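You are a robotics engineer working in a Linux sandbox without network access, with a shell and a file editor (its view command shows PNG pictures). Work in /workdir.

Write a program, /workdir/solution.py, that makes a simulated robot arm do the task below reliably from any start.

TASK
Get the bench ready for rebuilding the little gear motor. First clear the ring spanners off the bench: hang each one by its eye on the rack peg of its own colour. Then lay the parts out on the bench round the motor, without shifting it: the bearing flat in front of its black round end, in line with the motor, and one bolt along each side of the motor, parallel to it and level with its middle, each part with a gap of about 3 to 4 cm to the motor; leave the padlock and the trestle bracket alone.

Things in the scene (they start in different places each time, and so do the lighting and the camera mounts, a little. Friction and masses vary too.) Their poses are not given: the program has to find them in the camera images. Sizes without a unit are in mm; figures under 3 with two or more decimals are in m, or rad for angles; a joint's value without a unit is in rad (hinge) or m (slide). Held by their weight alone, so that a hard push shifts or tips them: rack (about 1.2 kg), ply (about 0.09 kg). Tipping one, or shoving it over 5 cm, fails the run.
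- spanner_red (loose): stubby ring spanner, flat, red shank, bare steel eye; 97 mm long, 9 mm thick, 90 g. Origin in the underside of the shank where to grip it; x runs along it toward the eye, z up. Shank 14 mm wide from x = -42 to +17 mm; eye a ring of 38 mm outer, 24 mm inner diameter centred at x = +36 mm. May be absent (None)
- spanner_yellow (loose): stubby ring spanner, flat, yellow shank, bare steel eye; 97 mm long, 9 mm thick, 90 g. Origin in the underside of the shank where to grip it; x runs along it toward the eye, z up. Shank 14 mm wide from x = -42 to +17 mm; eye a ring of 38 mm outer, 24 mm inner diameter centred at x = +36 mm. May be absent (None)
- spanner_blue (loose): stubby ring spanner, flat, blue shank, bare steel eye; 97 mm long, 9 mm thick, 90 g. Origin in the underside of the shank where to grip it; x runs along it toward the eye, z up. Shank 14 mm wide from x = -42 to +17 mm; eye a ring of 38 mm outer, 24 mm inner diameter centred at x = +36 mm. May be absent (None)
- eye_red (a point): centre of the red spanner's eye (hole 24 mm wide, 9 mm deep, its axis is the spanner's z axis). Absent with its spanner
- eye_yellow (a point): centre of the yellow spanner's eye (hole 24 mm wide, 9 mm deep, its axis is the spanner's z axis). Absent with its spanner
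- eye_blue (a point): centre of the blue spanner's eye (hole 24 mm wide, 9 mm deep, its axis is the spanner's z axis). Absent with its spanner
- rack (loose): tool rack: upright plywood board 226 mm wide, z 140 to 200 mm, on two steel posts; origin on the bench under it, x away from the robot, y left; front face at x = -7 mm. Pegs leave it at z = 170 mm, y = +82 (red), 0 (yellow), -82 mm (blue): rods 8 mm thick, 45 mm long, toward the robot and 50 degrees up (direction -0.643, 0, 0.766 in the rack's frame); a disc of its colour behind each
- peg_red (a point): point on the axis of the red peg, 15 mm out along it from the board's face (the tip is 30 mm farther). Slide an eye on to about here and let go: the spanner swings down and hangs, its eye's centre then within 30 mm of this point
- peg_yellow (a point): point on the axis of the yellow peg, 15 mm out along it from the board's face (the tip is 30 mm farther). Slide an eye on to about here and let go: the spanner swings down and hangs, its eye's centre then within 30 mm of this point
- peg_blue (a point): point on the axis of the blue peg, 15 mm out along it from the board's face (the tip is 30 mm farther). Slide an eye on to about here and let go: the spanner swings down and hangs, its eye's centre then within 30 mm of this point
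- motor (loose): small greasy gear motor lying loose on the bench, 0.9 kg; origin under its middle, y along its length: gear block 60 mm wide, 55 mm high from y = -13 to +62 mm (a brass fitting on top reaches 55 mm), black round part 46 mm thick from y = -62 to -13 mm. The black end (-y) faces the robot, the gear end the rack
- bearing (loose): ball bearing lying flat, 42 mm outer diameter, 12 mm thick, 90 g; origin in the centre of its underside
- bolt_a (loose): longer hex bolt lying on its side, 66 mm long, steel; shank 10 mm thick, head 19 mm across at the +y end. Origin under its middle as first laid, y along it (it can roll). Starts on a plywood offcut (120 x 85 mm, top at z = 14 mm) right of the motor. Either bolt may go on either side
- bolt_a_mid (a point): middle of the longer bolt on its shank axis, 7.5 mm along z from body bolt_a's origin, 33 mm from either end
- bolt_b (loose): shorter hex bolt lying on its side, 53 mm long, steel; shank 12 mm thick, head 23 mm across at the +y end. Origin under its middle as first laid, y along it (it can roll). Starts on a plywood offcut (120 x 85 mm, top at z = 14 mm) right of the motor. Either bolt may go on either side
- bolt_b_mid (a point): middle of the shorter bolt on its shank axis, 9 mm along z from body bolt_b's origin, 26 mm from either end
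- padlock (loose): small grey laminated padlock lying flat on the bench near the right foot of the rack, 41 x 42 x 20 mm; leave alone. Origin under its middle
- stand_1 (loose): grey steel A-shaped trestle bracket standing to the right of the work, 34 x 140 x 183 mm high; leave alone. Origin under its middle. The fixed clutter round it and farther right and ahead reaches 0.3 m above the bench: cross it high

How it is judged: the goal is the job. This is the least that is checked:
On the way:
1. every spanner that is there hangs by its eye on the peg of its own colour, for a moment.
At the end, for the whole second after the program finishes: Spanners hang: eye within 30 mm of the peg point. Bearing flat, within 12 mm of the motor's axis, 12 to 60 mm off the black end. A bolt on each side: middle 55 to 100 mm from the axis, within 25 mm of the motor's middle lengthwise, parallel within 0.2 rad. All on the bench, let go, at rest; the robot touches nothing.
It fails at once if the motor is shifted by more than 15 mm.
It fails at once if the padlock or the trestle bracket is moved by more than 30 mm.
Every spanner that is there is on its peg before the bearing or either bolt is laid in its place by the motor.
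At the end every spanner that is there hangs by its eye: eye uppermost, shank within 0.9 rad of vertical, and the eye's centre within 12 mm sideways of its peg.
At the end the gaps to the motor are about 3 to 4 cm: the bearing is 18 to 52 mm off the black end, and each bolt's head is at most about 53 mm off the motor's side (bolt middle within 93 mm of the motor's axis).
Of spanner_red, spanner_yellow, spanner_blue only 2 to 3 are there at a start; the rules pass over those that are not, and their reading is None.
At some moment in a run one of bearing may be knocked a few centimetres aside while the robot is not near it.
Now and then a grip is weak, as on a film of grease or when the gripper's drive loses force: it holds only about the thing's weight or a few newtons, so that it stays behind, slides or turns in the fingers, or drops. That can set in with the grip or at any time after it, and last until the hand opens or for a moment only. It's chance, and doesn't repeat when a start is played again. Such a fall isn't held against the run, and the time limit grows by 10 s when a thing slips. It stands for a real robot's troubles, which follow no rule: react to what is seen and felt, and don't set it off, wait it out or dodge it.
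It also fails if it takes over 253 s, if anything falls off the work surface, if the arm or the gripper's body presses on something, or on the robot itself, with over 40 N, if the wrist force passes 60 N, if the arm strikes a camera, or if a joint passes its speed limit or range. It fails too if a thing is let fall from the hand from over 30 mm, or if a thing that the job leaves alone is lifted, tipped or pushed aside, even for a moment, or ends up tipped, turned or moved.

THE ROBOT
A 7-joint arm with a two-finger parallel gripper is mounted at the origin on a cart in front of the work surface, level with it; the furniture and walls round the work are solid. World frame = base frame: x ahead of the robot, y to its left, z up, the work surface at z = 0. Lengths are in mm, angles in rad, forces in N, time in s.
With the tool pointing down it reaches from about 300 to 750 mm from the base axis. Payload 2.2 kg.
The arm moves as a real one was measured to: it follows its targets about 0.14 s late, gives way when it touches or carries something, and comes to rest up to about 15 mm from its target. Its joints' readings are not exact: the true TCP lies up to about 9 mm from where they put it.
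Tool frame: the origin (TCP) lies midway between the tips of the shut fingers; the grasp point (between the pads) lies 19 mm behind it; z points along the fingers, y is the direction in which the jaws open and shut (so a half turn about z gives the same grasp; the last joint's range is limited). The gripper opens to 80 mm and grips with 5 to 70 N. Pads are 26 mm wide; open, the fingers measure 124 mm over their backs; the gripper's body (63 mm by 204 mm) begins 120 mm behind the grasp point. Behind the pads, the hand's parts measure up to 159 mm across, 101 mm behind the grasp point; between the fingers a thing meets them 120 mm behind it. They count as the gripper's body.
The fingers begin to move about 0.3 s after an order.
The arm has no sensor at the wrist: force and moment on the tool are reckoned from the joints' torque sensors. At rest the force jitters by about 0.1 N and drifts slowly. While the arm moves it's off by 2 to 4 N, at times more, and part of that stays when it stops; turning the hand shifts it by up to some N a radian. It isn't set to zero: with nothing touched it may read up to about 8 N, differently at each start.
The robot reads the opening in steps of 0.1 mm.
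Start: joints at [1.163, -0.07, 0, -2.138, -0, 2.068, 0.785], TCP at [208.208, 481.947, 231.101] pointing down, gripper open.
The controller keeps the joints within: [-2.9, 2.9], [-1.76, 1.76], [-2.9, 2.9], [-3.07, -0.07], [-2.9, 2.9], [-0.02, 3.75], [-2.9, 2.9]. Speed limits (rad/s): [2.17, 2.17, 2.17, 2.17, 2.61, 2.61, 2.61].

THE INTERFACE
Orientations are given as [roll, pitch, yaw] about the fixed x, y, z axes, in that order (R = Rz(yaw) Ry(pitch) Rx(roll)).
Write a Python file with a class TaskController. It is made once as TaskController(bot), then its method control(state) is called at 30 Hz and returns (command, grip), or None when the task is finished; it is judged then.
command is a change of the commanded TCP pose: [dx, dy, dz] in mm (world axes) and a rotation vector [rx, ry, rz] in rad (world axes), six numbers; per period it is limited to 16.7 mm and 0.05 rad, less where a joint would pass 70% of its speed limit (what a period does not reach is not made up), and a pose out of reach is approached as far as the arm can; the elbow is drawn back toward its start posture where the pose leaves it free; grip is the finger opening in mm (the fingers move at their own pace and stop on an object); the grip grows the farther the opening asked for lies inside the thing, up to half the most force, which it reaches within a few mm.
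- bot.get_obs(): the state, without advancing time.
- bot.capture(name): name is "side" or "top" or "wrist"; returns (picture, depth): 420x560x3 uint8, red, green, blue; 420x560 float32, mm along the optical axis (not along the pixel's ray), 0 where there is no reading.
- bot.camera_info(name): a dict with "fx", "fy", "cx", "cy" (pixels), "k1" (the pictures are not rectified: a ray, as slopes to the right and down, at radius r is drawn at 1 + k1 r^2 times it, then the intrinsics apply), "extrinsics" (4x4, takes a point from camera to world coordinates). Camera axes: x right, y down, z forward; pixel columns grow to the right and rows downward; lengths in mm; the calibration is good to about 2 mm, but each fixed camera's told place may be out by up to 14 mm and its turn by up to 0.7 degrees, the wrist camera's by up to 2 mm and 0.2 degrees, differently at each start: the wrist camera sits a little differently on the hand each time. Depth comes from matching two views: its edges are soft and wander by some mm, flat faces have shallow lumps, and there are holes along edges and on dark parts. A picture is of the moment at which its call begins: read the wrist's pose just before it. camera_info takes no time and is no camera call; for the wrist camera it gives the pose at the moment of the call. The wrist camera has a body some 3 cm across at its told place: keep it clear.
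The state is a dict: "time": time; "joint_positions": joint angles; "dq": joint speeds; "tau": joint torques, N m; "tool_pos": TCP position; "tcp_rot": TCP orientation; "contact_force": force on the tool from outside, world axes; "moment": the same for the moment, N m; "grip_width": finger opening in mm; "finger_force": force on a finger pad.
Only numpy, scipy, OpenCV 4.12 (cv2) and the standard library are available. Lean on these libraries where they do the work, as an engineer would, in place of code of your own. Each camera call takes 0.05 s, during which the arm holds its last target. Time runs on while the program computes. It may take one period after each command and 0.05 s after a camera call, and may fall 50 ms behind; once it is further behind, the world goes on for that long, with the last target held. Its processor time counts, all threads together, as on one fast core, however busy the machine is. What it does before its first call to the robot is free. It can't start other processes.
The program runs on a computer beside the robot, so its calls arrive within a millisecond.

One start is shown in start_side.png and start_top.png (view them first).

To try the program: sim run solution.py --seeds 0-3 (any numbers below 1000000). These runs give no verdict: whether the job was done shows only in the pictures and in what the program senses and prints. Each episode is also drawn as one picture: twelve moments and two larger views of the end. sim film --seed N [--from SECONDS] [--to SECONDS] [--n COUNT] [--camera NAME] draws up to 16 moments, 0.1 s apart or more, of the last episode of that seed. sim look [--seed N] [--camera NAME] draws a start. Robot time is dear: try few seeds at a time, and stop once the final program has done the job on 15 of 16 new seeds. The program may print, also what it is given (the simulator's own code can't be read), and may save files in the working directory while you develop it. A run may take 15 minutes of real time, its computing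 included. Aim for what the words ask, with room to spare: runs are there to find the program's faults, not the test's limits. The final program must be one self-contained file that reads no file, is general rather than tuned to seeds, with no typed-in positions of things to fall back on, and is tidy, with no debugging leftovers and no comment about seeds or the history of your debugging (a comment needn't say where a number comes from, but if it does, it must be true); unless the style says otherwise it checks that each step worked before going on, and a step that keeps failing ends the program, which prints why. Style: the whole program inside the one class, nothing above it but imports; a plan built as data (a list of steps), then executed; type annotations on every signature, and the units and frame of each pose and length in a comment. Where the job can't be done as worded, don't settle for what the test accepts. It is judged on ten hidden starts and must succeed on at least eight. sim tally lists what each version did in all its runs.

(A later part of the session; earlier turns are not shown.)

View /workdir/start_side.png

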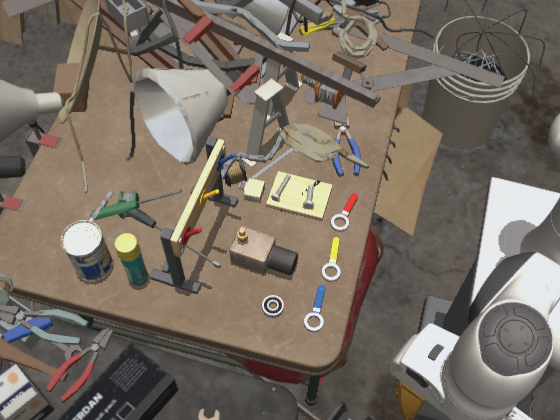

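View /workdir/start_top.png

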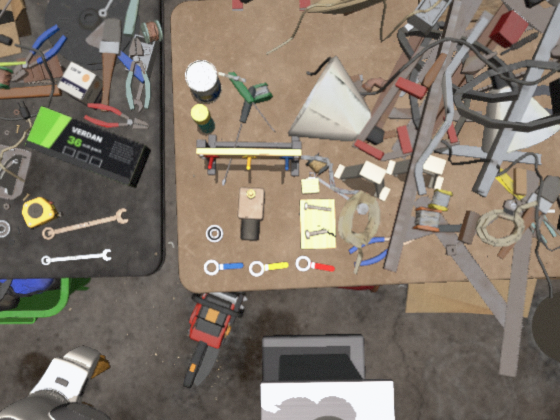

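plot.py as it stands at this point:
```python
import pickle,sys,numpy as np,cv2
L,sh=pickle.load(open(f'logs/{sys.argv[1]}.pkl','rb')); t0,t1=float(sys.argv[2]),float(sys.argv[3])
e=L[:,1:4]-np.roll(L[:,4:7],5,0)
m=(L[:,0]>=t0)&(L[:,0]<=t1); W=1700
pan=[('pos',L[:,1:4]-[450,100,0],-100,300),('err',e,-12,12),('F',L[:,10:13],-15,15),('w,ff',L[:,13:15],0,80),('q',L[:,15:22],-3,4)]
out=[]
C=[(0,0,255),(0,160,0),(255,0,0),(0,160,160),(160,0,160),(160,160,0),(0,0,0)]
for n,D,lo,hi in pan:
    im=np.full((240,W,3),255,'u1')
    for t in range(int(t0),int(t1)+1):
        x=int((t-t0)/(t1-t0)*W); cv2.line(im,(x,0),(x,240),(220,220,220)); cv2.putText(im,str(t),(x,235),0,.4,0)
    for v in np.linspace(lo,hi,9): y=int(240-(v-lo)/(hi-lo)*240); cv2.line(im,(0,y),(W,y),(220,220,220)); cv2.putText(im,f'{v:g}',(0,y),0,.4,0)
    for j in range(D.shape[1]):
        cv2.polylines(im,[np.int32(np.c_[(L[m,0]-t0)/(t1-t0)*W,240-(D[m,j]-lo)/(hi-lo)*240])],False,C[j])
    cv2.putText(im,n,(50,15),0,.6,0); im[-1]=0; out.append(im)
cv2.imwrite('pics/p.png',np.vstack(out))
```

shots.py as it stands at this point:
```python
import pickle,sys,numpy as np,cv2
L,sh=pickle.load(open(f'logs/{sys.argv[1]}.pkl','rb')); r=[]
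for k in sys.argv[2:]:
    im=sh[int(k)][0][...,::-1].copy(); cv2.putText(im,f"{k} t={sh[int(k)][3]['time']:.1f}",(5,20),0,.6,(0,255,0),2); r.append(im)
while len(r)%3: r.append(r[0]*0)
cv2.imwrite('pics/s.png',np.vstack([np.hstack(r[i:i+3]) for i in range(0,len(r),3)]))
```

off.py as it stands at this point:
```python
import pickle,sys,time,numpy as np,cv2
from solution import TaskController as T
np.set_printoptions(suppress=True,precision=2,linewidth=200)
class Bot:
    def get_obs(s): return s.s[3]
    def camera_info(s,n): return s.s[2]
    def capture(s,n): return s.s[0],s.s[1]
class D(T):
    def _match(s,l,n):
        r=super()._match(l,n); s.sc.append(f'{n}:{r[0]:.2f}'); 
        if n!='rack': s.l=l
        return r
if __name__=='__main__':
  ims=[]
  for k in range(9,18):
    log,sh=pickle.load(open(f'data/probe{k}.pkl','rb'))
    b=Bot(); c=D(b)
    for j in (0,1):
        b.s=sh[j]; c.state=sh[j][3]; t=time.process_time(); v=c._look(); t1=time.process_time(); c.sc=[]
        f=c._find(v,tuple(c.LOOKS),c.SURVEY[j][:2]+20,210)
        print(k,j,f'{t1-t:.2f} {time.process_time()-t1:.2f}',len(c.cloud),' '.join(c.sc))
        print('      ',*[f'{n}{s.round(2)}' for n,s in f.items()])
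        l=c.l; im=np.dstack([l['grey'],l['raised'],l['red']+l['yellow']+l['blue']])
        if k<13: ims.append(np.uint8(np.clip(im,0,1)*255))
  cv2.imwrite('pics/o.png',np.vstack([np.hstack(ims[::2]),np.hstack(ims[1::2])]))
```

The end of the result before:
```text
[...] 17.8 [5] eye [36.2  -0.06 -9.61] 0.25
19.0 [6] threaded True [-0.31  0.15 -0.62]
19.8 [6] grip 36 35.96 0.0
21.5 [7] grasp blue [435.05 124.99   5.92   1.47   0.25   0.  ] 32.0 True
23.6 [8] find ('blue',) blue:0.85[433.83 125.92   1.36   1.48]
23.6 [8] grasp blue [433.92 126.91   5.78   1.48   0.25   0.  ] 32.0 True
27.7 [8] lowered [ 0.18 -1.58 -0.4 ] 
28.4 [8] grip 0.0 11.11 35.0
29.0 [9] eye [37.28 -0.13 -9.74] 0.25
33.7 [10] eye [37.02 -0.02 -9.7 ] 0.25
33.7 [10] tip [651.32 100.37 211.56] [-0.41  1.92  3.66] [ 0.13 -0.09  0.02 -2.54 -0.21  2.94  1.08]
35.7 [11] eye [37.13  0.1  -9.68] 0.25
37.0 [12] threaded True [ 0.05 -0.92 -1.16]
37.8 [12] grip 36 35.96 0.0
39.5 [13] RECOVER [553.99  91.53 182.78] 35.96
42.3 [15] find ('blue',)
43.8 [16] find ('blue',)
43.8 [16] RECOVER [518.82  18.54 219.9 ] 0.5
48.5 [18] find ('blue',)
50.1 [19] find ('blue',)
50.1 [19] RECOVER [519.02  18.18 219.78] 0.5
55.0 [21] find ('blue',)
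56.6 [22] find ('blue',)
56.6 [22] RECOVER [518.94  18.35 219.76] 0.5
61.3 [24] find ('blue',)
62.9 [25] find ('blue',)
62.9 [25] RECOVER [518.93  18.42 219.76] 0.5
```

```bash
cd /workdir; python3 plot.py 42466 64 90; python3 shots.py 68261 0 12 13; sim film --seed 0 --from 69 --to 75 --n 16 --camera side
```

View /workdir/pics/p.png

View /workdir/pics/s.png

```text
picture: /workdir/pics/part_0_0.png
```

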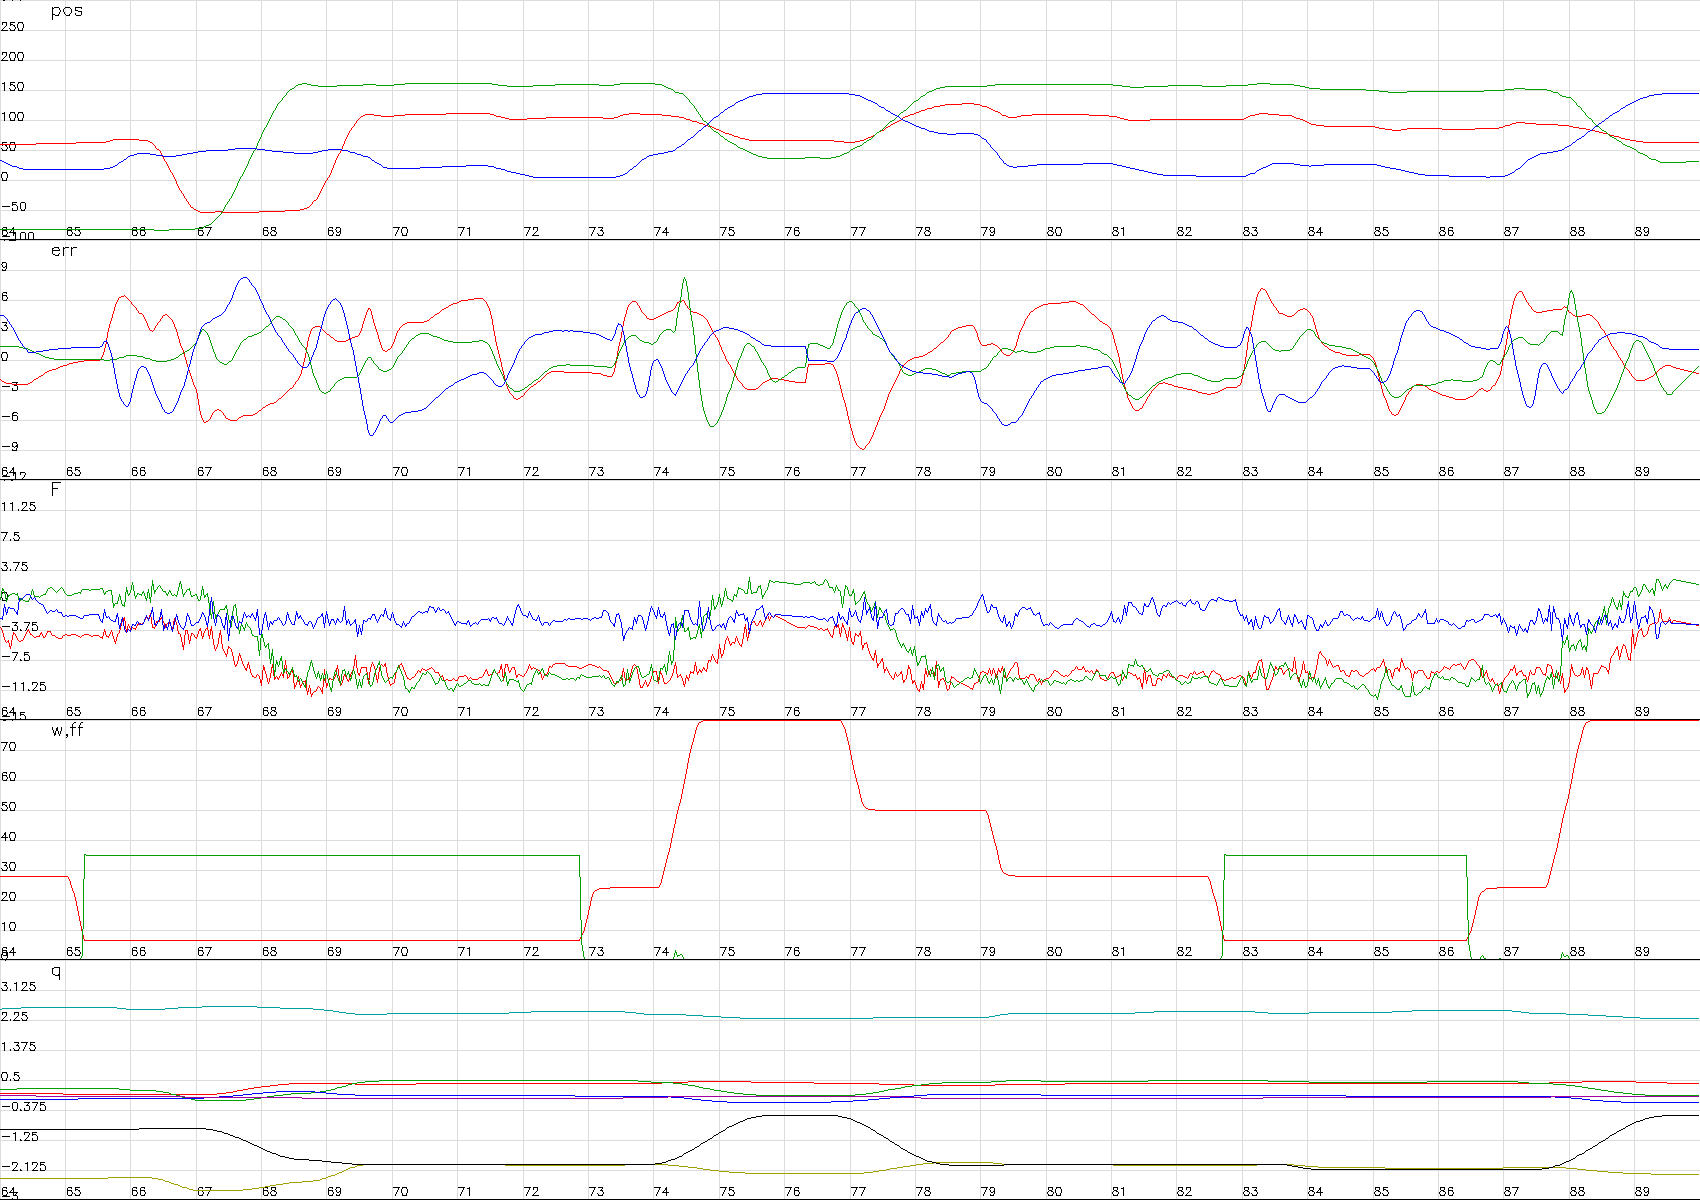

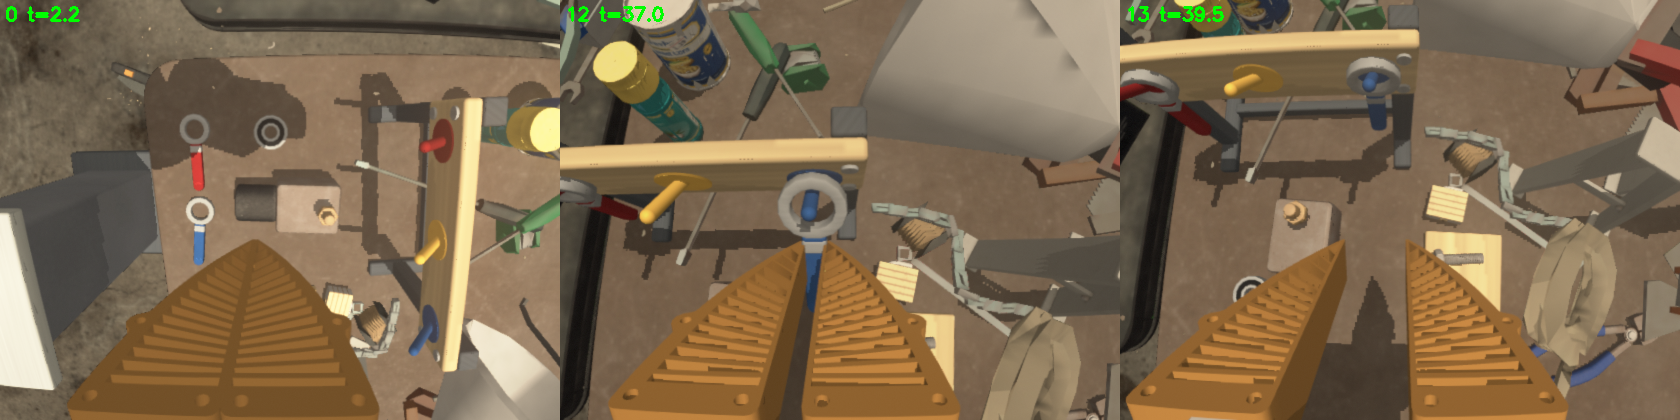

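```bash
cd /workdir; cat > a2.py <<'E'
from off import *
L,sh=pickle.load(open('logs/68261.pkl','rb'))
b=Bot(); c=D(b); c.sc=[]
b.s=sh[0]; c.state=sh[0][3]; v=c._look(); c.spots=c._find(v,('rack',),c.SURVEY[0][:2]+20,210); print(c.gains)
from scipy.spatial.transform import Rotation
for k,col in ((0,'blue'),(13,'blue'),(7,'red')):
    b.s=sh[k]; v=c._look()
    x,y,z=Rotation.from_euler('z',-c.spots['rack'][3]).apply(v.world-c._on_rack(c.PEG_BASE[col])).T
    m=(x>-50)&(x<15)&(abs(y)<14)&((z>-70)&(z<-32) if k else (z>0)&(x<-8))
    print(k,m.sum(),(m&c._coloured(v.hsv,col)).sum(),np.percentile(v.hsv[m],[10,50,90],axis=0).T, np.percentile(x[m],[10,50,90]),np.percentile(z[m],[10,50,90]))
print(sh[13][0][105:125:3,255:262].reshape(7,-1))
E
python3 a2.py
```

```text
[1.   1.03 1.1 ]
0 168 38 [[109.  111.  113. ]
 [ 81.  107.  128. ]
 [ 90.  110.5 149. ]] [-28.33 -19.16 -10.19] [17.54 27.44 36.73]
13 282 0 [[110.  111.  112. ]
 [ 91.   95.   98.9]
 [ 68.   69.   70. ]] [-8.36 -7.84 -7.34] [-63.7  -47.34 -34.24]
7 271 271 [[  2.   3.   3.]
 [144. 147. 150.]
 [ 91.  93.  94.]] [-9.74 -9.37 -8.77] [-64.62 -48.72 -34.45]
[[45 51 64 45 51 65 45 52 64 45 52 65 44 51 64 45 52 64 46 53 65]
 [45 51 64 44 50 63 44 50 63 44 50 63 45 50 63 44 51 64 44 50 63]
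 [44 50 63 43 50 63 44 50 64 44 51 64 43 49 63 44 50 63 44 51 63]
 [42 49 62 44 50 63 43 49 63 44 50 63 46 52 65 43 50 63 44 51 63]
 [44 50 63 42 49 63 42 49 62 44 50 63 44 50 64 43 51 63 43 50 63]
 [41 48 61 43 49 62 44 50 63 43 49 62 43 49 62 42 49 62 42 49 62]
 [42 48 61 41 48 61 41 48 61 42 49 62 43 50 62 42 49 62 44 50 63]]
```

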